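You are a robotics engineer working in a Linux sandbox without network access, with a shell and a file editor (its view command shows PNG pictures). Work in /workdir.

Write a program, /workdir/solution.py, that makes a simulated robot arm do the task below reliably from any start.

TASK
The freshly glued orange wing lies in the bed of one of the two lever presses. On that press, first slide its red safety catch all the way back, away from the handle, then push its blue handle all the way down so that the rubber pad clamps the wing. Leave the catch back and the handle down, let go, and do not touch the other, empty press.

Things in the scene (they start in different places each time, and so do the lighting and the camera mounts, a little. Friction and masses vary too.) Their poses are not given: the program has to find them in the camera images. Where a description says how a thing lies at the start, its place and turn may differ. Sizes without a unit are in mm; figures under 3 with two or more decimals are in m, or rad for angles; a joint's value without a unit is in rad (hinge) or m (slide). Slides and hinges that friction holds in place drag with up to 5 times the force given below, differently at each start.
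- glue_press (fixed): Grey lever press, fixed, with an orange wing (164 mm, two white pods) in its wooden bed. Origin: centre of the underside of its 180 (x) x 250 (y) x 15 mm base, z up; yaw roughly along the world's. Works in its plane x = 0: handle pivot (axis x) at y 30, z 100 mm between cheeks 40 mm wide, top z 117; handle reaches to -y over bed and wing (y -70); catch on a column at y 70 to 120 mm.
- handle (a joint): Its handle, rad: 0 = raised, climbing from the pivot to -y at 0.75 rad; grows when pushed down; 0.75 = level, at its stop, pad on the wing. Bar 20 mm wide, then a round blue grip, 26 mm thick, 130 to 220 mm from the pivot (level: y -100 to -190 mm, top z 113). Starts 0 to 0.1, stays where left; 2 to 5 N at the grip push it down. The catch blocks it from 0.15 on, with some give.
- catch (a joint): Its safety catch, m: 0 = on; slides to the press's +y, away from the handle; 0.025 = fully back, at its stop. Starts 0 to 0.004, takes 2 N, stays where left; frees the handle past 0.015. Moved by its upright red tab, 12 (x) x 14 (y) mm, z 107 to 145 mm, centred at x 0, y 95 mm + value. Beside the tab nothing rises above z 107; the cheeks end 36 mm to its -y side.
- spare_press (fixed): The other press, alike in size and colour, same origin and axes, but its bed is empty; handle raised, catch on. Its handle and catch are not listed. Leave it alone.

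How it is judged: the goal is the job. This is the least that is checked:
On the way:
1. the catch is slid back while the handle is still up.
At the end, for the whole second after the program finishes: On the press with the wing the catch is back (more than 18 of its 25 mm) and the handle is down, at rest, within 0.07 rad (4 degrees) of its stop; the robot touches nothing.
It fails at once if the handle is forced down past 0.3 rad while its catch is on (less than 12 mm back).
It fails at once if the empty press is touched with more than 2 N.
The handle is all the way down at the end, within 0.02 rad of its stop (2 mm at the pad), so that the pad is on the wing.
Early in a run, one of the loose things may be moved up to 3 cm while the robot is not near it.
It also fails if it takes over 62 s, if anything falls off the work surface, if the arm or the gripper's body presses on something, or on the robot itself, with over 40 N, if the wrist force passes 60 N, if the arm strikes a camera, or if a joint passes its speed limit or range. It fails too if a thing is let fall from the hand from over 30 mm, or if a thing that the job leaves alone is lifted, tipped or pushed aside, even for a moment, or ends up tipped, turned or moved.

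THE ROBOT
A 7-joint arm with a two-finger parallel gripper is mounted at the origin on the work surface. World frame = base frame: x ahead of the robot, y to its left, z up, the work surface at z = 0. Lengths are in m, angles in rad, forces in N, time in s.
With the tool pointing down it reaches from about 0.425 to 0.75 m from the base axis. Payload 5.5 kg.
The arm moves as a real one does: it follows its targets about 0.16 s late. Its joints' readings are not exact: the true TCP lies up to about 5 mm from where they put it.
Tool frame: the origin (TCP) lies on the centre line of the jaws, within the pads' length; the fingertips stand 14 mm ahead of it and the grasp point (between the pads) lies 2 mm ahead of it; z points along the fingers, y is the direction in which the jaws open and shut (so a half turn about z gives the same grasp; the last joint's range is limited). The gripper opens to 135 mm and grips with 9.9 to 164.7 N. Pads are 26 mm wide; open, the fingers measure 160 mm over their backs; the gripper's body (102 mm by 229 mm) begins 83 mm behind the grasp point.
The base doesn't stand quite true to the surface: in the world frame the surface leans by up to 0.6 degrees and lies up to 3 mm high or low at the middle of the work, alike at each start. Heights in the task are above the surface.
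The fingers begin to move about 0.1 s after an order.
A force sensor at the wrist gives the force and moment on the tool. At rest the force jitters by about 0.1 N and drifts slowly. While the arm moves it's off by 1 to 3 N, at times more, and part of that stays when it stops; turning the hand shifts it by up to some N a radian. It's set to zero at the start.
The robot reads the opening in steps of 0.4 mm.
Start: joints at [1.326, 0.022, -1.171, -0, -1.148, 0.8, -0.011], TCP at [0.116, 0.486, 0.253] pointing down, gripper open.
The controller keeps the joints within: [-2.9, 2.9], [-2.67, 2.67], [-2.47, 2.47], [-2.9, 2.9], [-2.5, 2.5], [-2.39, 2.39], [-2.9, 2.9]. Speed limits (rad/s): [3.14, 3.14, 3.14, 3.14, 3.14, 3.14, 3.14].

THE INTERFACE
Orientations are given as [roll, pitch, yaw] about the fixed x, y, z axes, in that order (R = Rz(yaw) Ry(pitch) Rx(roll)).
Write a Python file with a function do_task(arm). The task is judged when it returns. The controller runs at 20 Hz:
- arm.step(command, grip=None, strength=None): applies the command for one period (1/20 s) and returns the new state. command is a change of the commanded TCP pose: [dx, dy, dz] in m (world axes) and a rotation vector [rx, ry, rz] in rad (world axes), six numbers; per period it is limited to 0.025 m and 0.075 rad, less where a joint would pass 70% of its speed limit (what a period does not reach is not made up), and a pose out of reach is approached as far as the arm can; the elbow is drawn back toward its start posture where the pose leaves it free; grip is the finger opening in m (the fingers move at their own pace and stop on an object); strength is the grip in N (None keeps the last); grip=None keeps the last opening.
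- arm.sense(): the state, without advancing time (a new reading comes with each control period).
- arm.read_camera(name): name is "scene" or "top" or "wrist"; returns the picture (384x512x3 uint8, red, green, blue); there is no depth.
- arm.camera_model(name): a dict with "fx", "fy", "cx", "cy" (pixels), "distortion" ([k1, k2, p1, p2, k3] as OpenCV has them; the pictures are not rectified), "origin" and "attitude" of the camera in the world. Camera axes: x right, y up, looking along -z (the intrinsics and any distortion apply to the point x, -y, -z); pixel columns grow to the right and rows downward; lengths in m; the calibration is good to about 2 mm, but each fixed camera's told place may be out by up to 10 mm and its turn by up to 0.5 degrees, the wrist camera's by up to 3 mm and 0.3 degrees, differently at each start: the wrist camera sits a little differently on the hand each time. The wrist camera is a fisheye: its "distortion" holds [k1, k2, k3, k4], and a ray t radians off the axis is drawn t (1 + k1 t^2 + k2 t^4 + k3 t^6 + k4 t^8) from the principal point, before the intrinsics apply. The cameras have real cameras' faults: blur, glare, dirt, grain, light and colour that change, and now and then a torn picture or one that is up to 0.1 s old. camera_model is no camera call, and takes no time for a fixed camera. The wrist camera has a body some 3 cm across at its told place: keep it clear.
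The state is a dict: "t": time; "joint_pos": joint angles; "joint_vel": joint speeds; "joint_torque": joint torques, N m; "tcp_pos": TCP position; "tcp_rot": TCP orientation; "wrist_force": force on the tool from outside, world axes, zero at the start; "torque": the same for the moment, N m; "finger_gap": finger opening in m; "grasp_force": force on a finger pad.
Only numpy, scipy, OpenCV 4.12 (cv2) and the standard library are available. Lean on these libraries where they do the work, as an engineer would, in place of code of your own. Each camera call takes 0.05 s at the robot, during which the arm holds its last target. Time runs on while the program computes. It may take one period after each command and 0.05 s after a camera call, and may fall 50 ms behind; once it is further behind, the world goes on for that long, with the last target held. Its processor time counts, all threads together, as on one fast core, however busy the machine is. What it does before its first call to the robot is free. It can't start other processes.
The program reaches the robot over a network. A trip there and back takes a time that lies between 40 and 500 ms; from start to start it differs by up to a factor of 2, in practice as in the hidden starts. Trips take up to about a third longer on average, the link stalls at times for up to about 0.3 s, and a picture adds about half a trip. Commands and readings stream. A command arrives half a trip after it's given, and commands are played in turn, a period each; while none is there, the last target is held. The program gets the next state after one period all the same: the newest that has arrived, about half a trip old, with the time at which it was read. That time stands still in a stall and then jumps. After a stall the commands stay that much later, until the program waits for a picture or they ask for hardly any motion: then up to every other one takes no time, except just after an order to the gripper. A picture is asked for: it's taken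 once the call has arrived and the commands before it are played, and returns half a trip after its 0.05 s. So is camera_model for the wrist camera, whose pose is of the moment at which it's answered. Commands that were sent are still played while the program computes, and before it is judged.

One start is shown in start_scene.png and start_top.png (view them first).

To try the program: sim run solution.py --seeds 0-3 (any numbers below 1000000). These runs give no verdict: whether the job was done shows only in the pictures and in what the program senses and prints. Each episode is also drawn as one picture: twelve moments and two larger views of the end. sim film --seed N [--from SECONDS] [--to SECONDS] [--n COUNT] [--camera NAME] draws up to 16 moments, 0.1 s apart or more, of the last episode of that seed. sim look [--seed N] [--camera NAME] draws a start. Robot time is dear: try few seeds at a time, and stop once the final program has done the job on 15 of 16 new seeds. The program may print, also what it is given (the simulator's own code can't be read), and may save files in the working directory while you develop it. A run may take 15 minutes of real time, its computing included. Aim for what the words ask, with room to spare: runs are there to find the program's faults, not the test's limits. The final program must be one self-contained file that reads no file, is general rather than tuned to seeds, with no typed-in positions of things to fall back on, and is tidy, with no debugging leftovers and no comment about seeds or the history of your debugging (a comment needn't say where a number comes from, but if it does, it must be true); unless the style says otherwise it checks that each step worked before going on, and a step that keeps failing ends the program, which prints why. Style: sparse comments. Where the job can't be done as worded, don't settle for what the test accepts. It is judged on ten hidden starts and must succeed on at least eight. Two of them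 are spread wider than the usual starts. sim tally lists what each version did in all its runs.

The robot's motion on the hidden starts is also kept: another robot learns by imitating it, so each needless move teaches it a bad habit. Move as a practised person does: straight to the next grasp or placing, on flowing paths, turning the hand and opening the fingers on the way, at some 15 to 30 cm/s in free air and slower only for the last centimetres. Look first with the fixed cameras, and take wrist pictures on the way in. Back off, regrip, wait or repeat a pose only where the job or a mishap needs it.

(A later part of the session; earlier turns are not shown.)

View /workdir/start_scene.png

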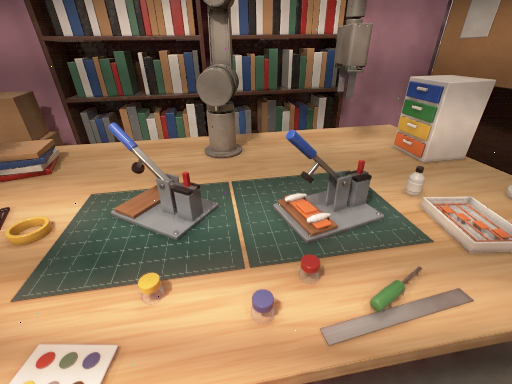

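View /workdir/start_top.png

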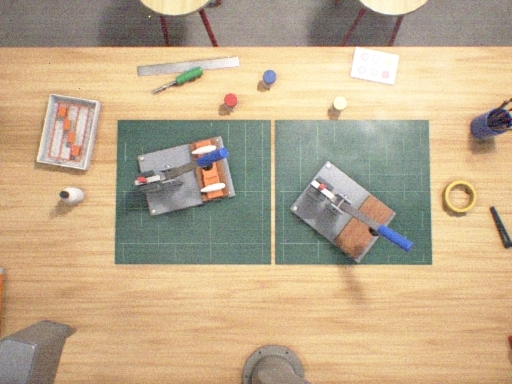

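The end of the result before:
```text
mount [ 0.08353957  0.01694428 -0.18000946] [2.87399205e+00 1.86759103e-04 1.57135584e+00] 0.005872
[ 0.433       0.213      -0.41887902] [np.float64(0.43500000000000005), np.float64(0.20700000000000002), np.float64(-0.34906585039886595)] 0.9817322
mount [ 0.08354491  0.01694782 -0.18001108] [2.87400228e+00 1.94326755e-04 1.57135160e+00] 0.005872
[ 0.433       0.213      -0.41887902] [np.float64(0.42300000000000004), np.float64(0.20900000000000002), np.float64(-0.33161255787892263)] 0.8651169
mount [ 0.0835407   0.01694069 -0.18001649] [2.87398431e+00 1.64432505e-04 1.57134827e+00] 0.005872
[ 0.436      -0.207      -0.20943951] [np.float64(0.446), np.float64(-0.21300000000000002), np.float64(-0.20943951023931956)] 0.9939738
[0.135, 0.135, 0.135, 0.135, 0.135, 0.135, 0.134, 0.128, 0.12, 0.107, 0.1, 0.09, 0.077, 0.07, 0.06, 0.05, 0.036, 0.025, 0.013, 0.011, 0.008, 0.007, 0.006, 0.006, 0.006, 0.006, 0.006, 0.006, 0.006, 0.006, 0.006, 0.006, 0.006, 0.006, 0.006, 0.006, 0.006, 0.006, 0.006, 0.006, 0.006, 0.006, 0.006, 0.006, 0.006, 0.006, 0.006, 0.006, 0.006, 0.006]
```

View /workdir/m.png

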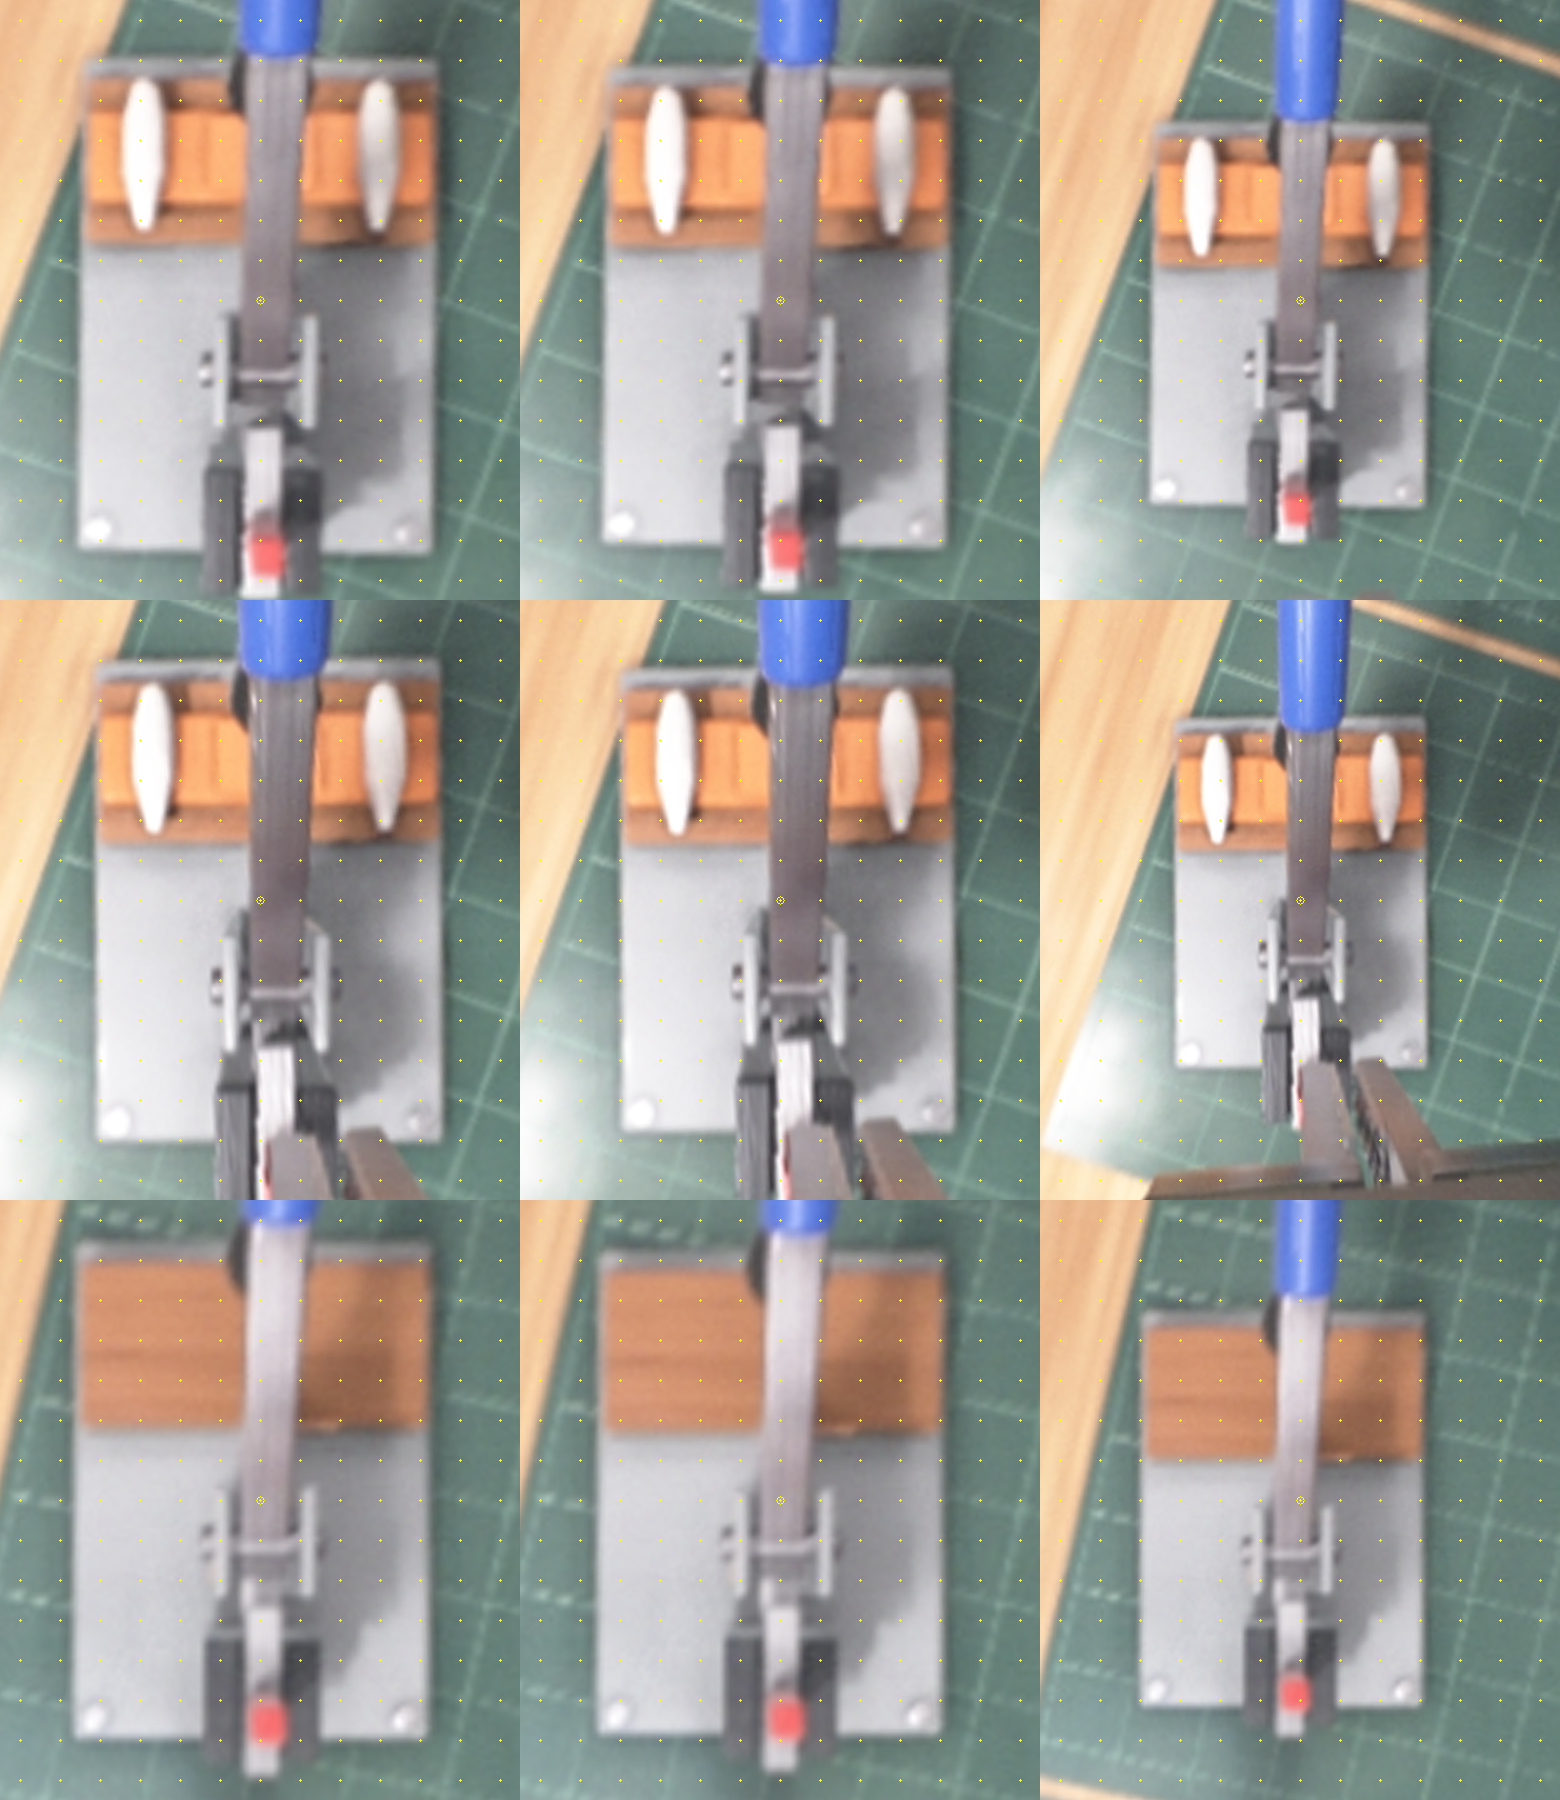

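```bash
cd /workdir; cat > solution.py <<'E'
"""Slide back the catch of the press that holds the wing, then push its handle down."""
import cv2
import numpy as np
from scipy import ndimage
from scipy.interpolate import BPoly, CubicSpline
from scipy.optimize import least_squares
from scipy.spatial.transform import Rotation as Rot, Slerp

cv2.setNumThreads(1)

DT = 0.05
TIP = 0.014             # fingertips ahead of the TCP
HALF_PAD = 0.013
GAP = 0.004             # nearly shut fingers make one broad pusher
FREE_SPEED = 0.28
CREEP_SPEED = 0.004
ACCEL = 0.7
MAX_PUSH = 42.0

# Press geometry, in the press's frame.
PIVOT = np.array([0.0, 0.030, 0.100])
RAISED = 0.75
GRIP_RADIUS = 0.013
TAB_FACE = 0.088
CATCH_TRAVEL = 0.025
TAB_PUSH_Z = 0.126
GRIP_PUSH_R = 0.195

# Rough colours, as (log r/g, log b/g).
GREY, MAT, WOOD, BLUE, RED = (0, 0), (-0.3, -0.1), (0.4, -0.35), (-0.35, 0.55), (0.7, 0)


class Failure(Exception):
    pass


def on_handle(r, slope, above=0.0):
    c, s = np.cos(slope), np.sin(slope)
    return PIVOT + [0, above * s - r * c, above * c + r * s]


class Press:
    def __init__(self, x, y, yaw, z=0.0):
        self.origin = np.array([x, y, z])
        self.yaw = yaw
        self.rot = Rot.from_euler("z", yaw)

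    def world(self, points):
        return self.rot.apply(points) + self.origin

    def local(self, points):
        return self.rot.apply(points - self.origin, inverse=True)

    def hand(self, lean=0.0, twist=0.0):
        """Tool pointing down, jaws across the press, camera on the handle's side."""
        return self.rot * Rot.from_euler("xzxz", [np.pi, -np.pi / 2, lean, twist])


# ---------------------------------------------------------------- seeing

class View:
    """A rectified picture and its projection matrix."""

    def __init__(self, picture, model):
        K = np.array([[model["fx"], 0, model["cx"]], [0, model["fy"], model["cy"]], [0, 0, 1]])
        distortion = np.asarray(model["distortion"], float)
        if len(distortion) == 4:
            raw, K = K, K + [[0, 0, 0], [0, 0, 60], [0, 0, 0]]
            picture = cv2.fisheye.undistortImage(picture, raw, distortion, Knew=K)
        else:
            picture = cv2.undistort(picture, K, distortion)
        self.origin = np.asarray(model["origin"])
        axes = Rot.from_euler("xyz", model["attitude"]).as_matrix() * [1, -1, -1]
        self.P = K @ axes.T @ np.c_[np.eye(3), -self.origin]
        self.rgb = cv2.GaussianBlur(picture.astype(np.float32), (0, 0), 0.9)
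        log = np.log(self.rgb + 10)
        self.chroma = np.ascontiguousarray(log[..., [0, 2]] - log[..., [1]])

    def project(self, points):
        h = points @ self.P[:, :3].T + self.P[:, 3]
        return h[..., :2] / h[..., 2:]


def sample(image, pixels):
    return cv2.remap(image, pixels.astype(np.float32), None, cv2.INTER_LINEAR)


def colour_template():
    rows = [(*on_handle(r, RAISED - 0.05), *BLUE, 2) for r in np.linspace(0.14, 0.21, 4)]
    rows.append((0, 0.097, 0.136, *RED, 3))
    for side in (-1, 1):
        rows += [(side * 0.075, y, 0.015, *GREY, 1) for y in (-0.02, 0.02, 0.065, 0.11)]
        rows += [(side * 0.045, y, 0.015, *GREY, 1) for y in (-0.02, 0.11)]
        rows += [(side * 0.11, y, 0, *MAT, 0.5) for y in (-0.09, -0.05, 0.02, 0.1)]
        rows += [(side * 0.06, y, 0, *MAT, 0.5) for y in (-0.145, 0.145)]
        rows += [(side * x, y, 0.025, *WOOD, 1) for x in (0.032, 0.077) for y in (-0.095, -0.045)]
    rows = np.array(rows)
    weights = rows[:, 5] / rows[:, 5].sum()
    colours = rows[:, 3:5] - weights @ rows[:, 3:5]
    return rows[:, :3], colours / np.sqrt(weights @ (colours ** 2).sum(1)), weights


def match(view, corner, shape, cell, yaws):
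    """Correlation of the press's colours with a view, over a (yaw, y, x) grid of poses."""
    points, colours, weights = colour_template()
    pad, (ny, nx) = int(0.17 / cell), shape
    x0, y0 = corner - pad * cell
    planes = {}
    for z in set(points[:, 2]):
        H = view.P @ [[cell, 0, x0], [0, cell, y0], [0, 0, z], [0, 0, 1]]
        plane = cv2.warpPerspective(view.chroma, H, (nx + 2 * pad, ny + 2 * pad),
                                    flags=cv2.INTER_LINEAR | cv2.WARP_INVERSE_MAP)
        planes[z] = np.dstack([plane, plane[..., 0] ** 2 + plane[..., 1] ** 2])
    terms = [cv2.transform(planes[z], w * np.vstack([np.eye(3), [*c, 0]]))
             for z, c, w in zip(points[:, 2], colours, weights)]
    scores = []
    for yaw in yaws:
        shifts = np.rint(Rot.from_euler("z", yaw).apply(points)[:, :2] / cell).astype(int) + pad
        total = np.zeros((ny, nx, 4), np.float32)
        for term, (i, j) in zip(terms, shifts):
            total += term[j:j + ny, i:i + nx]
        u, v, square, product = cv2.split(total)
        scores.append(product / np.sqrt(square - u ** 2 - v ** 2 + 0.02 ** 2))
    return np.array(scores)


def peak(scores):
    return np.array(np.unravel_index(scores.argmax(), scores.shape))


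def wing_evidence(view, press):
    """How much the white pods break the bed's warm colour: about 0 for an empty bed."""
    def warmth(xs, ys, z):
        grid = np.stack(np.meshgrid(xs, ys, [z]), -1).reshape(-1, 3)
        pixels = view.project(press.world(grid)).reshape(len(ys), len(xs), 2)
        return (sample(view.chroma, pixels) @ [1, -1]).mean(0)

    xs = np.arange(-0.096, 0.097, 0.003)
    bed = warmth(xs, np.linspace(-0.088, -0.058, 7), 0.040)
    base = np.median(warmth(xs, [-0.01, 0.0], 0.015))
    dips = ndimage.grey_closing(bed, 15) - bed
    pods = [dips[abs(xs - x) < 0.02].max() for x in (-0.057, 0.057)]
    return np.mean(pods) / max(np.percentile(bed, 80) - base, 0.15)


def find_presses(views):
    """The press with the wing and the spare one, or None if the views leave doubt."""
    corner, cell, yaws = np.array([0.28, -0.48]), 0.006, np.radians(np.arange(-64, 65, 4))
    scores = [match(view, corner, (160, 85), cell, yaws) for view in views]
    slack = np.array([1, 2, 2])     # the cameras' calibrations disagree a little
    joint = np.mean([ndimage.maximum_filter(s, 2 * slack + 1) for s in scores], 0)
    found = []
    for _ in range(2):
        if joint.max() < 0.7:
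            return None
        best = peak(joint)
        low = np.maximum(best - slack, 0)
        window = tuple(map(slice, low, best + slack + 1))
        cells = [low + peak(s[window]) for s in scores]
        poses = [(*(corner + cell * np.array([i, j])), yaws[k]) for k, j, i in cells]
        wing = np.mean([wing_evidence(view, Press(*pose)) for view, pose in zip(views, poses)])
        found.append((wing, Press(*np.mean(poses, 0))))
        j, i = best[1:]
        joint[:, max(j - 28, 0):j + 28, max(i - 28, 0):i + 28] = -1
    (empty, spare), (full, press) = sorted(found, key=lambda f: f[0])
    return (press, spare) if full - empty > 0.12 else None


def outline(view, pose):
    """Pixels on the edges of the base, grip and tab, their outward normals, and the colour step there."""
    press, slope, slid = Press(*pose[:4]), pose[4], pose[5]
    axis = on_handle(1, slope) - PIVOT
    across = np.cross(axis, press.local(view.origin) - PIVOT)
    across /= np.linalg.norm(across)
    to_mat, from_blue, from_red = (-1, 0.9, -0.3), (0.5, 0.5, -1), (-1, 0.5, 0.5)
    tab_y = TAB_FACE + 0.007 + slid
    edges = [((0, tab_y + 0.007, 0.145), (0, 1, 0), from_red)]
    for side in (-1, 1):
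        edges += [((side * 0.09, y, 0.015), (side, 0, 0), to_mat) for y in np.linspace(-0.02, 0.1, 12)]
        edges += [((side * x, end * 0.125, 0.015), (0, end, 0), to_mat)
                  for x in np.linspace(0.04, 0.07, 5) for end in (-1, 1)]
        edges += [(on_handle(r, slope) + side * GRIP_RADIUS * across, side * across, from_blue)
                  for r in np.linspace(0.14, 0.21, 8)]
        edges += [((side * 0.006, tab_y + y, 0.145), (side, 0, 0), from_red) for y in (-0.003, 0, 0.003)]
    points, outward, steps = map(np.array, zip(*edges))
    pixels = view.project(press.world(points))
    normals = view.project(press.world(points + 0.001 * outward)) - pixels
    return pixels, normals / np.linalg.norm(normals, axis=1, keepdims=True), steps


def refine_press(view, rough):
    """The press's exact pose from a wrist view, or None if it doesn't fit the picture."""
    corner, cell, yaws = rough.origin[:2] - 0.036, 0.003, rough.yaw + np.radians(np.arange(-10, 11, 2))
    scores = match(view, corner, (25, 25), cell, yaws)
    if scores.max() < 0.75:
        return None
    k, j, i = peak(scores)
    pose = prior = np.array([*(corner + cell * np.array([i, j])), yaws[k], 0, RAISED - 0.05, 0.002])
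    spread = np.array([0.02, 0.02, 0.1, 0.008, 0.06, 0.003])
    for reach in (5, 3):
        pixels, normals, steps = outline(view, pose)
        offsets = np.arange(-reach, reach + 0.1, 0.25)
        profiles = sample(view.rgb, pixels[:, None] + offsets[:, None] * normals[:, None])
        slopes = ndimage.gaussian_filter1d((profiles * steps[:, None]).sum(2), 2, order=1, mode="nearest")
        seen = pixels + offsets[slopes.argmax(1), None] * normals

        def misfit(p):
            return np.r_[((outline(view, p)[0] - seen) * normals).sum(1), (p - prior) / spread]

        fit = least_squares(misfit, pose, x_scale=spread, loss="soft_l1", f_scale=0.5, ftol=1e-3, max_nfev=10)
        pose = fit.x
    return Press(*pose[:4]) if np.mean(abs(fit.fun) < 1.2) > 0.65 else None


# ---------------------------------------------------------------- moving

def bezier(*points):
    return BPoly(np.array(points, float)[:, None], [0, 1])(np.linspace(0, 1, 80))


def lengths(path):
    return np.r_[0, np.cumsum(np.linalg.norm(np.diff(path, axis=0), axis=1))]


class Hand:
    """Streams fingertip paths to the arm and keeps track of the commanded pose."""

    def __init__(self, arm):
        self.arm = arm
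        self.state = arm.sense()
        self.rot = Rot.from_euler("xyz", self.state["tcp_rot"])
        self.tip = self.sensed_tip()

    def sensed_tip(self):
        return self.state["tcp_pos"] + Rot.from_euler("xyz", self.state["tcp_rot"]).apply([0, 0, TIP])

    def step(self, tip, rot):
        shift = tip - self.tip - rot.apply([0, 0, TIP]) + self.rot.apply([0, 0, TIP])
        self.state = self.arm.step(np.r_[shift, (rot * self.rot.inv()).as_rotvec()], grip=GAP, strength=80)
        self.tip, self.rot = tip, rot

    def plan(self, legs, rot, end_speed=0.0):
        """One pose per period along joined (path, speed) legs; the hand turns to rot on the first leg."""
        path = np.vstack([self.tip] + [leg[1:] for leg, _ in legs])
        limit = np.concatenate([[0]] + [np.full(len(leg) - 1, speed) for leg, speed in legs])
        limit[-1] = end_speed
        s = lengths(path)
        bend = np.linalg.norm(np.gradient(np.gradient(path, s, axis=0), s, axis=0), axis=1)
        limit = np.minimum(limit, np.sqrt(1.5 * ACCEL / (bend + 1e-6)))
        turn_length = s[len(legs[0][0]) - 1]
        turn_speed = 0.7 * turn_length / max((rot * self.rot.inv()).magnitude(), 1e-6)
        limit = np.where(s < turn_length, np.minimum(limit, turn_speed), limit)
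        speed = np.sqrt((limit ** 2 + 2 * ACCEL * abs(s[:, None] - s)).min(1))
        t = np.r_[0, np.cumsum(2 * np.diff(s) / (speed[1:] + speed[:-1]))]
        at = np.interp(np.linspace(0, t[-1], int(t[-1] / DT) + 2)[1:], t, s)
        u = np.minimum(at / turn_length, 1)
        rots = Slerp([0, 1], Rot.concatenate([self.rot, rot]))(np.clip(u * u * (3 - 2 * u), 0, 1))
        return zip(np.column_stack([np.interp(at, s, axis) for axis in path.T]), rots)

    def move(self, path, rot):
        for pose in self.plan([(path, FREE_SPEED)], rot):
            self.step(*pose)

    def wrist_view(self):
        model = dict(self.arm.camera_model("wrist"))
        before = self.arm.sense()["tcp_pos"]
        picture = self.arm.read_camera("wrist")
        self.state = self.arm.sense()
        model["origin"] = model["origin"] + self.state["tcp_pos"] - before
        return View(picture, model)


def do_task(arm):
    views = [View(arm.read_camera(n), arm.camera_model(n)) for n in ("top", "scene")]
    rough, spare = find_presses(views)
    hand = Hand(arm)
    look = rough.world([0, 0.09, 0.25])
    hand.move(bezier(hand.tip, look), rough.hand())
    press = refine_press(hand.wrist_view(), rough)
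    print(rough.origin, rough.yaw, press.origin, press.yaw)
    arm.press = press
    f0 = hand.state["wrist_force"]
    z = TAB_PUSH_Z
    legs = [(bezier(hand.tip, *press.world([[0, .05, .18], [0, .045, z], [0, .068, z]])), FREE_SPEED),
            (press.world(np.linspace([0, .068, z], [0, .094, z], 30)), 0.05),
            (press.world(np.linspace([0, .094, z], [0, .11, z], 30)), CREEP_SPEED)]
    for pose in hand.plan(legs, press.hand()):
        hand.step(*pose)
        if np.linalg.norm(hand.state["wrist_force"] - f0) > 15: break
    tip = lambda a: on_handle(GRIP_PUSH_R, a, GRIP_RADIUS) + [0, HALF_PAD, 0]
    a = RAISED + 0.04
    legs = [(bezier(hand.tip, *press.world([[0, .04, .15], tip(a) + .06 * np.array([0, np.sin(a), np.cos(a)]), tip(a)])), FREE_SPEED),
            (press.world([tip(x) for x in np.linspace(a, .62, 20)]), 0.05),
            (press.world([tip(x) for x in np.linspace(.62, .05, 80)]), 0.1),
            (press.world([tip(x) for x in np.linspace(.05, -.08, 20)]), CREEP_SPEED)]
    for k, pose in enumerate(hand.plan(legs, press.hand())):
        hand.step(*pose)
        if k > 15 and np.linalg.norm(hand.state["wrist_force"] - f0) > 30: break
    hand.move(bezier(hand.tip, hand.tip + [0, 0, .06]), hand.rot)
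E
cat > wrap.txt <<'E'

import pickle, os, time
_task = do_task
class _Log:
    def __init__(s, arm): s.a = arm; s.log = []; s.pics = []; s.models = []; s.cmd = np.array(arm.sense()['tcp_pos'])
    def step(s, c, **k):
        st = s.a.step(c, **k); s.cmd = s.cmd + c[:3]; s.log.append((s.cmd, st)); return st
    def sense(s): return s.a.sense()
    def read_camera(s, n):
        p = s.a.read_camera(n); s.pics.append((n, p, s.a.sense())); return p
    def camera_model(s, n):
        m = s.a.camera_model(n); s.models.append((n, m, s.a.sense())); return m
_ref = refine_press; _P = []
def refine_press(v, r):
    p = _ref(v, r)
    if p: _P.append((p.origin, p.yaw))
    return p
def do_task(arm):
    L = _Log(arm)
    try: _task(L)
    finally:
        end = [arm.read_camera('scene') for _ in range(2)]
        fn = 'data/r%d_%04d.pkl' % (TAG, int(L.pics[0][1].sum()) % 10000); print(fn)
        pickle.dump(dict(log=L.log, pics=L.pics, models=L.models, end=end, P=_P), open(fn, 'wb'))
E
cat > t3.py <<'E'
import solution as S, pickle,glob,time,numpy as np
from solution import *
ow=S.wing_evidence
def w(v,p):
    r=ow(v,p); print('   wing %.2f'%r,p.origin.round(3)); return r
S.wing_evidence=w
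ol=S.least_squares
def l(*a,**k):
    f=ol(*a,**k); print('   fit',f.x.round(4),np.mean(abs(f.fun)<1.2),f.nfev); return f
S.least_squares=l
for f in sorted(glob.glob('data/g*')):
    d=pickle.load(open(f,'rb')); t=time.process_time()
    r=find_presses([View(d[n],d[n+'_m']) for n in('top','scene')]); print(f,time.process_time()-t,r[0].origin)
d=pickle.load(open(glob.glob('data/e*')[0],'rb'))
for k,p in((0,d['ps'][0]),(1,d['ps'][0]),(2,d['ps'][1]),(3,d['ps'][1])):
    t=time.process_time(); v=View(*d['w'][k][:2]); r=refine_press(v,Press(*p)); print(time.process_time()-t); r and w(v,r)
E
python t3.py
```

```text
   wing 0.89 [0.424 0.12  0.   ]
   wing 0.39 [0.43 0.12 0.  ]
   wing 0.40 [ 0.592 -0.21   0.   ]
   wing 0.13 [ 0.586 -0.216  0.   ]
data/g0_77.pkl 0.11043933499999992 [0.427 0.12  0.   ]
   wing 0.79 [ 0.574 -0.252  0.   ]
   wing 0.33 [ 0.586 -0.264  0.   ]
   wing 0.00 [0.604 0.24  0.   ]
   wing 0.04 [0.616 0.222 0.   ]
data/g1_640.pkl 0.10916433400000014 [ 0.58  -0.258  0.   ]
   wing 0.00 [ 0.448 -0.204  0.   ]
   wing 0.05 [ 0.424 -0.21   0.   ]
   wing 0.83 [0.436 0.216 0.   ]
   wing 0.39 [0.412 0.222 0.   ]
data/g2_774.pkl 0.10141784799999987 [0.424 0.219 0.   ]
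   wing 0.86 [0.394 0.204 0.   ]
   wing 0.52 [0.418 0.204 0.   ]
   wing 0.00 [ 0.544 -0.324  0.   ]
   wing 0.10 [ 0.544 -0.318  0.   ]
data/g3_957.pkl 0.09657825499999984 [0.406 0.204 0.   ]
   wing 0.88 [ 0.466 -0.114  0.   ]
   wing 0.39 [ 0.46  -0.114  0.   ]
   wing 0.81 [0.586 0.216 0.   ]
   wing 0.00 [0.562 0.228 0.   ]
data/g4_797.pkl 0.1085560539999999 [ 0.463 -0.114  0.   ]
   wing 0.76 [0.466 0.12  0.   ]
   wing 0.51 [0.478 0.114 0.   ]
   wing 0.00 [ 0.4   -0.288  0.   ]
   wing 0.00 [ 0.4 -0.3  0. ]
data/g5_164.pkl 0.107513572 [0.472 0.117 0.   ]
   fit [ 0.4341  0.2092 -0.3425 -0.0056  0.6266  0.0017] 0.9863013698630136 10
   fit [ 0.4342  0.2093 -0.3404 -0.0056  0.5597  0.0015] 0.9863013698630136 6
0.05069280799999998
   wing 0.94 [ 0.434  0.209 -0.006]
   fit [ 0.4287  0.2115 -0.3541 -0.011   0.6273  0.0073] 0.6575342465753424 10
   fit [ 0.4269  0.2085 -0.3497 -0.014   0.6168  0.0074] 0.9315068493150684 10
0.05289131999999985
   wing 0.96 [ 0.427  0.209 -0.014]
   fit [ 0.4359 -0.219  -0.2127 -0.0089  0.6532  0.0093] 0.684931506849315 10
   fit [ 0.4364 -0.2191 -0.2109 -0.009   0.6407  0.0064] 0.6575342465753424 6
0.043511762999999926
   wing 0.45 [ 0.436 -0.219 -0.009]
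   fit [ 0.4418 -0.2158 -0.2018 -0.01    0.6839  0.0027] 0.8493150684931506 10
   fit [ 0.4417 -0.2165 -0.1996 -0.0077  0.5841  0.0028] 0.8904109589041096 5
0.047722017000000116
   wing 0.01 [ 0.442 -0.217 -0.008]
```

```bash
cd /workdir; python - <<'E'
s=open('solution.py').read()
s=s.replace('''    pods = [dips[abs(xs - x) < 0.02].max() for x in (-0.057, 0.057)]
    return np.mean(pods) / max''','''    pod = np.copysign(0.057, press.local(view.origin)[0])     # the handle may hide the far pod
    return dips[abs(xs - pod) < 0.018].max() / max''').replace("0.008, 0.06, 0.003","0.008, 0.02, 0.003")
open('solution.py','w').write(s)
E
python t3.py | grep -v pkl
cat > mk.sh <<'E'
(cat solution.py; echo "TAG=$1"; cat wrap.txt) > dev.py
E
cat > show.py <<'E'
import pickle,sys,numpy as np
from solution import *
np.set_printoptions(suppress=True,linewidth=200)
d=pickle.load(open(sys.argv[1],'rb')); o,y=d['P'][-1]; p=Press(o[0],o[1],y,o[2]); print(o,y)
for k,(c,s) in enumerate(d['log']):
    f=p.rot.inv().apply(s['wrist_force'])
    if k%int(sys.argv[2])==0: print(k,'%.2f'%s['t'],(1e3*p.local(c)-[0,0,14]).round(1),(1e3*p.local(s['tcp_pos'])-[0,0,14]).round(1),f.round(1),round(s['finger_gap']*1e3,1))
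E
sh mk.sh 1; sim run dev.py --seeds 0; python show.py data/r1_* 2
```

```text
   wing 0.88 [0.424 0.12  0.   ]
   wing 0.60 [0.43 0.12 0.  ]
   wing 0.00 [ 0.592 -0.21   0.   ]
   wing 0.02 [ 0.586 -0.216  0.   ]
   wing 0.83 [ 0.574 -0.252  0.   ]
   wing 0.65 [ 0.586 -0.264  0.   ]
   wing 0.00 [0.604 0.24  0.   ]
   wing 0.06 [0.616 0.222 0.   ]
   wing 0.00 [ 0.448 -0.204  0.   ]
   wing 0.05 [ 0.424 -0.21   0.   ]
   wing 0.74 [0.436 0.216 0.   ]
   wing 0.57 [0.412 0.222 0.   ]
   wing 0.83 [0.394 0.204 0.   ]
   wing 0.72 [0.418 0.204 0.   ]
   wing 0.00 [ 0.544 -0.324  0.   ]
   wing 0.06 [ 0.544 -0.318  0.   ]
   wing 0.94 [ 0.466 -0.114  0.   ]
   wing 0.77 [ 0.46  -0.114  0.   ]
   wing 0.02 [0.586 0.216 0.   ]
   wing 0.00 [0.562 0.228 0.   ]
   wing 0.81 [0.466 0.12  0.   ]
   wing 0.75 [0.478 0.114 0.   ]
   wing 0.00 [ 0.4   -0.288  0.   ]
   wing 0.01 [ 0.4 -0.3  0. ]
   fit [ 0.434   0.2092 -0.3439 -0.0059  0.6569  0.0018] 0.9863013698630136 10
   fit [ 0.4341  0.2093 -0.3414 -0.0057  0.5773  0.0015] 0.9863013698630136 6
0.046165856000000005
   wing 0.95 [ 0.434  0.209 -0.006]
   fit [ 0.4297  0.2152 -0.3606 -0.0107  0.6946  0.0023] 0.5616438356164384 10
   fit [ 0.4285  0.2122 -0.3506 -0.0153  0.6233  0.011 ] 0.7808219178082192 10
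0.05260244099999989
   wing 0.93 [ 0.428  0.212 -0.015]
   fit [ 0.4358 -0.2191 -0.2155 -0.0093  0.6815  0.0073] 0.684931506849315 10
   fit [ 0.4357 -0.2189 -0.2182 -0.0079  0.6612  0.0048] 0.6986301369863014 7
0.04448003499999986
   wing 0.01 [ 0.436 -0.219 -0.008]
   fit [ 0.4417 -0.2158 -0.2028 -0.0101  0.6973  0.0028] 0.8493150684931506 10
   fit [ 0.4413 -0.2163 -0.2077 -0.0084  0.6836  0.0028] 0.863013698630137 4
0.04418949400000005
   wing 0.00 [ 0.441 -0.216 -0.008]
seed 0: stopped at 1.56 s: the program stopped with an error, or used up its computing time (1.56 s, 0.12 s of it while the program computed)
  peaks (forces smoothed over 0.04 s; joint_speed as a share of its limit): {'wrist_N': 0.03, 'joint_speed': 0.0}
  printed:
    Traceback (most recent call last):
      File "/workdir/dev.py", line 320, in do_task
        try: _task(L)
             ~~~~~^^^
      File "/workdir/dev.py", line 278, in do_task
        hand.move(bezier(hand.tip, look), rough.hand())
                                          ~~~~~~~~~~^^
      File "/workdir/dev.py", line 56, in hand
        return self.rot * Rot.from_euler("xzxz", [np.pi, -np.pi / 2, lean, twist])
                          ~~~~~~~~~~~~~~^^^^^^^^^^^^^^^^^^^^^^^^^^^^^^^^^^^^^^^^^^
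      File "scipy/spatial/transform/_rotation.pyx", line 1413, in scipy.spatial.transform._rotation.Rotation.from_euler
    ValueError: Expected axis specification to be a non-empty string of upto 3 characters, got xzxz
    data/r1_2774.pkl
1 run
Traceback (most recent call last):
  File "/workdir/show.py", line 4, in <module>
    d=pickle.load(open(sys.argv[1],'rb')); o,y=d['P'][-1]; p=Press(o[0],o[1],y,o[2]); print(o,y)
                                               ~~~~~~^^^^
IndexError: list index out of range
```

```bash
cd /workdir; python - <<'E'
s=open('solution.py').read()
s=s.replace('''Rot.from_euler("xzxz", [np.pi, -np.pi / 2, lean, twist])''','''Rot.from_euler("xzx", [np.pi, twist - np.pi / 2, lean])''')
open('solution.py','w').write(s)
E
cat > fake.py <<'E'
import pickle,glob,numpy as np, solution as S
from solution import Rot
class A:
    def __init__(s,d): s.d=d; s.s=dict(pickle.load(open('data/g2_774.pkl','rb'))['s']); s.n=0
    def sense(s): return s.s
    def read_camera(s,n): return s.d['w'][0][0] if n=='wrist' else s.d[n]
    def camera_model(s,n): return s.d['w'][0][1] if n=='wrist' else s.d[n+'_m']
    def step(s,c,**k):
        assert np.isfinite(c).all() and np.linalg.norm(c[:3])<.02 and np.linalg.norm(c[3:])<.07
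        s.n+=1; s.s=dict(s.s,t=s.s['t']+.05,finger_gap=k['grip'],tcp_pos=s.s['tcp_pos']+c[:3],tcp_rot=(Rot.from_rotvec(c[3:])*Rot.from_euler('xyz',s.s['tcp_rot'])).as_euler('xyz')); return s.s
a=A(pickle.load(open(glob.glob('data/e*')[0],'rb'))); S.do_task(a); print(a.n)
E
python fake.py && sh mk.sh 1 && sim run dev.py --seeds 0 && python show.py data/r1_* 2
```

```text
[0.424 0.219 0.   ] -0.2792526803190927 [ 0.43410922  0.20926744 -0.00572392] -0.34142359548591605
346
seed 0: ran (15.14 s, 0.12 s of it while the program computed)
  peaks (forces smoothed over 0.04 s; joint_speed as a share of its limit): {'wrist_N': 40.75, 'joint_speed': 0.21}
  printed:
    [0.424 0.219 0.   ] -0.2792526803190927 [ 0.42959517  0.21269722 -0.00635382] -0.34171863612436437
    data/r1_2774.pkl
seed 0 drawn, picture: /workdir/pics/film_9_0.png
1 run
[ 0.42959517  0.21269722 -0.00635382] -0.34171863612436437
0 0.77 [-385.4  152.1  244.4] [-387.3  152.4  244.3] [-0.  -0.1 -0. ] 135.1
2 0.86 [-379.7  151.2  244.6] [-387.3  152.4  244.3] [ 0.  -0.1 -0. ] 135.1
4 0.99 [-366.8  149.2  245. ] [-387.3  152.4  244.3] [ 0. -0. -0.] 135.1
6 1.07 [-347.1  146.1  245.6] [-387.3  152.4  244.3] [-0.1 -0.  -0.1] 133.6
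8 1.17 [-321.4  142.1  246.4] [-385.3  152.6  244.7] [-0.8  0.6 -0.7] 119.6
10 1.27 [-294.5  137.9  247.3] [-377.8  152.7  246.3] [-1.8  0.5  0.2] 100.2
12 1.40 [-267.5  133.7  248.2] [-357.4  148.3  246.8] [-1.8  1.7 -0.9] 73.4
14 1.47 [-240.6  129.5  249. ] [-343.2  146.4  247.2] [-0.6  0.2 -0.7] 59.8
16 1.58 [-213.6  125.3  249.9] [-314.3  142.1  248.2] [-1.   1.1  0.5] 36.3
18 1.70 [-186.7  121.   250.8] [-285.   137.5  249.2] [ 0.9  0.  -0.2] 12.8
20 1.77 [-159.7  116.8  251.6] [-271.4  135.3  249.6] [-2.  2. -1.] 6.2
22 1.89 [-132.8  112.6  252.5] [-241.9  130.5  249.7] [1.2 0.9 0.2] 4.0
24 1.98 [-105.9  108.4  253.4] [-218.4  125.5  250. ] [-0.  -0.3 -0.9] 4.0
26 2.08 [-78.9 104.2 254.2] [-194.1  121.4  251.4] [-0.4 -0.9 -0.3] 4.0
28 2.19 [-53.2 100.2 255.1] [-162.7  116.9  252.6] [-1.1  0.  -0.3] 4.0
30 2.27 [-33.6  97.1 255.7] [-142.6  113.7  253.3] [-0.5  1.   1. ] 4.0
32 2.38 [-20.6  95.1 256.1] [-111.2  108.8  254.4] [-0.5 -1.2 -1.1] 4.0
34 2.48 [-15.   94.2 256.3] [-86.6 105.  255.3] [-0.9  0.4 -0.1] 4.0
36 3.23 [-12.8  93.1 254.9] [-13.   94.  256.9] [ 0.4 -0.  -0.2] 4.0
38 3.33 [-11.9  90.1 249.6] [-12.9  94.  256.9] [ 0.3  0.1 -0.3] 4.0
40 3.42 [-10.   83.6 237.5] [-12.8  94.  256.9] [ 0.2  0.1 -0.2] 4.0
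42 3.53 [ -7.4  74.6 219. ] [-12.6  93.9 256.9] [ 0.1  0.4 -0.5] 4.0
44 3.63 [ -4.4  64.5 194.2] [-12.2  92.2 255.1] [-1.  -0.3  0.3] 4.0
46 3.70 [ -2.   56.9 167.9] [-11.3  90.1 249.4] [-0.1 -0.3  0.7] 4.0
48 3.83 [ -0.6  54.6 145.6] [ -7.8  82.8 232.7] [1.1 0.5 1.7] 4.0
50 3.92 [ -0.1  58.5 130.8] [ -5.5  74.7 215. ] [-0.6  0.4  0. ] 4.0
52 4.03 [  0.   66.9 126.1] [ -2.6  65.1 189.3] [-0.8 -0.3  1.2] 4.0
54 4.12 [  0.   72.2 126. ] [ -1.4  58.7 166.8] [ 1.5 -2.5 -1.4] 4.0
56 4.23 [  0.   77.2 126. ] [ -1.9  55.  145.4] [ 0.2 -2.3 -1.7] 4.0
58 4.31 [  0.   82.2 126. ] [  0.5  57.8 138.3] [ 1.2 -1.2 -1. ] 4.0
60 4.43 [  0.   87.2 126. ] [  2.1  64.9 130.8] [0.3 0.4 0. ] 4.0
62 4.53 [  0.   92.1 126. ] [  0.3  68.7 125.6] [ 0.1  0.3 -1.6] 4.0
64 4.64 [  0.   94.6 126. ] [  0.8  76.  124.8] [-0.6 -1.6 -0.6] 4.0
66 4.73 [  0.  95. 126.] [  1.1  81.8 125.1] [ 0.8 -2.7 -1.9] 4.0
68 4.80 [  0.   95.4 126. ] [  1.1  85.4 125.4] [ 0.6 -2.9 -2.9] 4.0
70 4.94 [  0.   95.8 126. ] [  0.8  92.1 126.1] [ 1.7 -1.5 -1.7] 4.0
72 5.03 [  0.   96.2 126. ] [  0.7  94.3 126.3] [ 1.7 -2.2 -2. ] 4.0
74 5.12 [  0.   96.6 126. ] [  0.6  95.1 126.4] [ 1.3 -2.3 -1.8] 4.0
76 5.22 [  0.  97. 126.] [  0.5  95.6 126.5] [ 1.8 -2.6 -1.3] 4.0
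78 5.33 [  0.   97.4 126. ] [  0.1  96.5 126.7] [ 2.  -2.1 -1.2] 4.0
80 5.43 [  0.   97.8 126. ] [ -0.   96.9 126.7] [ 2.1 -2.3 -0.5] 4.0
82 5.53 [  0.   98.2 126. ] [ -0.1  97.3 126.7] [ 2.5 -2.4 -0.2] 4.0
84 5.63 [  0.   98.6 126. ] [ -0.1  97.7 126.7] [ 1.9 -2.2  0. ] 4.0
86 5.73 [  0.  99. 126.] [ -0.2  98.  126.7] [ 2.6 -2.4  0.7] 4.0
88 5.83 [  0.   99.4 126. ] [ -0.2  98.4 126.6] [ 2.4 -2.3  0.4] 4.0
90 5.92 [  0.   99.8 126. ] [ -0.2  98.8 126.6] [ 2.3 -2.2  0.8] 4.0
92 6.03 [  0.  100.2 126. ] [ -0.3  99.1 126.6] [ 2.7 -3.4  1.4] 4.0
94 6.14 [  0.  100.6 126. ] [ -0.3  99.1 126.6] [ 3.4 -5.3  2.3] 4.0
96 6.22 [  0. 101. 126.] [ -0.4  99.2 126.6] [ 4.  -6.8  2.7] 4.0
98 6.33 [  0.  101.4 126. ] [ -0.4  99.3 126.6] [ 4.7 -8.4  3.7] 4.0
100 6.42 [  0.  101.8 126. ] [ -0.4  99.3 126.6] [ 5.2 -9.8  4.1] 4.0
102 6.53 [  0.  102.2 126. ] [ -0.5  99.4 126.6] [  5.9 -11.6   5.2] 4.0
104 6.64 [  0.  101.  126.6] [ -0.5  99.5 126.6] [  6.8 -13.1   6. ] 4.0
106 6.74 [  0.   95.2 129.2] [ -0.6  99.6 126.6] [  7.3 -14.5   6.6] 4.0
108 6.82 [  0.   83.2 136.3] [ -0.6  99.6 126.6] [  7.7 -15.7   7. ] 4.0
110 6.93 [  0.   66.6 149. ] [ -0.6  99.6 126.6] [  8.3 -16.3   7. ] 4.0
112 7.03 [  0.   46.4 167. ] [ -0.6  99.6 126.6] [  8.3 -16.5   6.8] 4.0
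114 7.14 [  0.   26.5 186.6] [ -0.5  97.6 130. ] [-0.2  2.2  0.8] 4.0
116 7.22 [  0.    6.7 206.4] [ -0.7  88.7 136.7] [ 0.4  1.6 -1. ] 4.0
118 7.33 [  0.  -13.6 225.6] [  0.4  72.4 150.2] [ 1.2 -0.  -0.9] 4.0
120 7.43 [  0.  -35.4 243.1] [  1.6  54.4 167.4] [-0.6  1.5 -0.2] 4.0
122 7.50 [  0.  -56.8 254.1] [  1.6  41.  179.6] [-0.   0.7  0.7] 4.0
124 7.60 [  0.  -74.2 254.4] [  0.5  19.7 196.3] [-0.3  0.3 -1.9] 4.0
126 7.72 [  0.  -84.1 248.5] [  0.   -4.8 217.3] [-0.4  1.  -0.5] 4.0
128 7.83 [  0.  -88.4 244.7] [  0.4 -27.9 235.9] [0.5 1.7 0. ] 4.0
130 7.92 [  0.  -92.  241.3] [  1.5 -47.9 248.9] [-0.6  1.9  3.7] 4.0
132 8.04 [  0.  -95.6 237.8] [  0.4 -68.4 253.4] [ 0.4 -0.6  0.4] 4.0
134 8.14 [  0.  -99.1 234.2] [ -1.4 -80.5 249.5] [-0.6 -1.5 -0.2] 4.0
136 8.22 [   0.  -102.4  230.5] [ -0.8 -85.1 246.5] [-0.3  0.2  0.2] 4.0
138 8.33 [   0.  -105.7  226.8] [ -0.5 -90.7 242.1] [ 1.  -1.2  0.7] 4.0
140 8.43 [   0.  -109.   222.8] [ -0.3 -94.6 238.6] [-0.  -0.7  0. ] 4.0
142 8.53 [   0.  -114.7  215.5] [ -0.2 -98.3 235. ] [ 0.3  0.7 -0.6] 4.0
144 8.63 [   0.  -120.3  207.3] [  -0.1 -101.7  231.3] [ 1.  -1.  -0.8] 4.0
146 8.73 [   0.  -125.6  198.8] [   0.1 -104.8  227.7] [0.1 3.3 4.1] 4.0
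148 8.83 [   0.  -130.4  190.1] [   0.2 -108.6  223.1] [-0.9  3.   3.2] 4.0
150 8.93 [   0.  -134.8  181.1] [   0.1 -113.4  216.9] [-1.   1.8  4.7] 4.0
152 9.03 [   0.  -138.7  171.9] [   0.1 -118.9  209. ] [-0.2  1.6  5. ] 4.0
154 9.13 [   0.  -142.2  162.5] [   0.  -124.6  199.8] [0.5 1.6 4.6] 4.0
156 9.21 [   0.  -145.1  153. ] [   0.  -128.3  193.3] [-0.5  0.6  2.8] 4.0
158 9.33 [   0.  -147.6  143.3] [  -0.  -133.9  182.1] [1.1 2.7 2.9] 4.0
160 9.44 [   0.  -149.5  133.5] [  -0.3 -138.3  172.1] [1.2 4.2 4.4] 4.0
162 9.53 [   0.  -150.9  124.5] [  -0.8 -141.7  163.5] [3.5 3.9 2.9] 4.0
164 9.62 [   0.  -151.3  121.4] [  -1.5 -144.9  154.7] [3.8 3.  4.2] 4.0
166 9.72 [   0.  -151.3  121. ] [  -1.4 -147.2  145.9] [0.4 1.5 3.1] 4.0
168 9.83 [   0.  -151.3  120.6] [  -1.3 -149.5  134.5] [-0.5  2.   4.1] 4.0
170 9.94 [   0.  -151.4  120.2] [  -1.3 -150.8  126.2] [-1.9  1.9  2.6] 4.0
172 10.03 [   0.  -151.4  119.8] [  -1.3 -151.2  122.9] [-2.6  2.5  2.7] 4.0
174 10.11 [   0.  -151.5  119.4] [  -1.2 -151.3  121.9] [-3.   1.6  3.7] 4.0
176 10.23 [   0.  -151.5  119. ] [  -1.1 -151.3  121.1] [-4.5  1.2  3.8] 4.0
178 10.32 [   0.  -151.5  118.6] [  -1.  -151.3  120.7] [-4.6  0.6  3.9] 4.0
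180 10.44 [   0.  -151.6  118.2] [  -1.  -151.4  120.2] [-5.   1.2  3.9] 4.0
182 10.51 [   0.  -151.6  117.8] [  -1.  -151.4  119.9] [-4.8  0.9  4. ] 4.0
184 10.64 [   0.  -151.6  117.4] [  -1.  -151.5  119.4] [-4.6  0.6  3.9] 4.0
186 10.73 [   0.  -151.7  117. ] [  -1.  -151.5  119. ] [-4.7  0.9  4. ] 4.0
188 10.83 [   0.  -151.7  116.6] [  -1.  -151.5  118.6] [-5.   0.8  4. ] 4.0
190 10.93 [   0.  -151.8  116.2] [  -1.  -151.6  118.2] [-4.8  0.9  3.9] 4.0
192 11.01 [   0.  -151.8  115.8] [  -1.  -151.6  117.9] [-4.9  1.1  3.9] 4.0
194 11.09 [   0.  -151.8  115.4] [  -1.  -151.6  117.6] [-4.8  0.9  3.7] 4.0
196 11.22 [   0.  -151.8  115. ] [  -1.  -151.7  117. ] [-5.   1.1  3.7] 4.0
198 11.31 [   0.  -151.9  114.6] [  -1.  -151.7  116.7] [-5.2  0.8  3.8] 4.0
200 11.43 [   0.  -151.9  114.2] [  -1.  -151.7  116.2] [-5.   0.8  3.4] 4.0
202 11.53 [   0.  -151.9  113.8] [  -1.  -151.7  115.8] [-5.1  1.   3.8] 4.0
204 11.60 [   0.  -152.   113.4] [  -1.  -151.8  115.5] [-5.2  1.2  3.8] 4.0
206 11.74 [   0. -152.  113.] [  -0.9 -151.8  115.2] [-5.3  0.8  8. ] 4.0
208 11.82 [   0.  -152.   112.6] [  -0.9 -151.8  115.1] [-5.8  0.8 10.2] 4.0
210 11.93 [   0.  -152.   112.2] [  -0.9 -151.8  114.9] [-6.   0.8 13.9] 4.0
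212 12.03 [   0.  -152.1  111.8] [  -0.8 -151.8  114.7] [-6.8  0.4 16.8] 4.0
214 12.14 [   0.  -152.1  111.4] [  -0.8 -151.8  114.6] [-7.3  0.5 20.3] 4.0
216 12.22 [   0.  -152.1  111. ] [  -0.8 -151.8  114.5] [-8.   0.4 23.3] 4.0
218 12.33 [   0.  -152.1  110.6] [  -0.7 -151.8  114.3] [-8.7  0.4 27.3] 4.0
220 12.43 [   0.  -152.1  111.3] [  -0.7 -151.8  114.2] [-9.6  0.1 30.8] 4.0
222 12.51 [   0.  -152.1  117.9] [  -0.7 -151.8  114.1] [-9.9  0.1 33.4] 4.0
224 12.63 [   0.  -152.1  131.3] [  -0.7 -151.8  114. ] [-10.8  -0.3  38.1] 4.0
226 12.74 [   0.  -152.1  149.6] [  -0.6 -151.8  113.9] [-11.1  -0.4  38.3] 4.0
228 12.82 [   0.  -152.1  162.9] [  -0.6 -151.8  114. ] [-11.2  -0.4  35.1] 4.0
230 12.91 [   0.  -152.1  169.6] [   0.  -151.5  115.1] [-4.  -1.8 -2.3] 4.0
```

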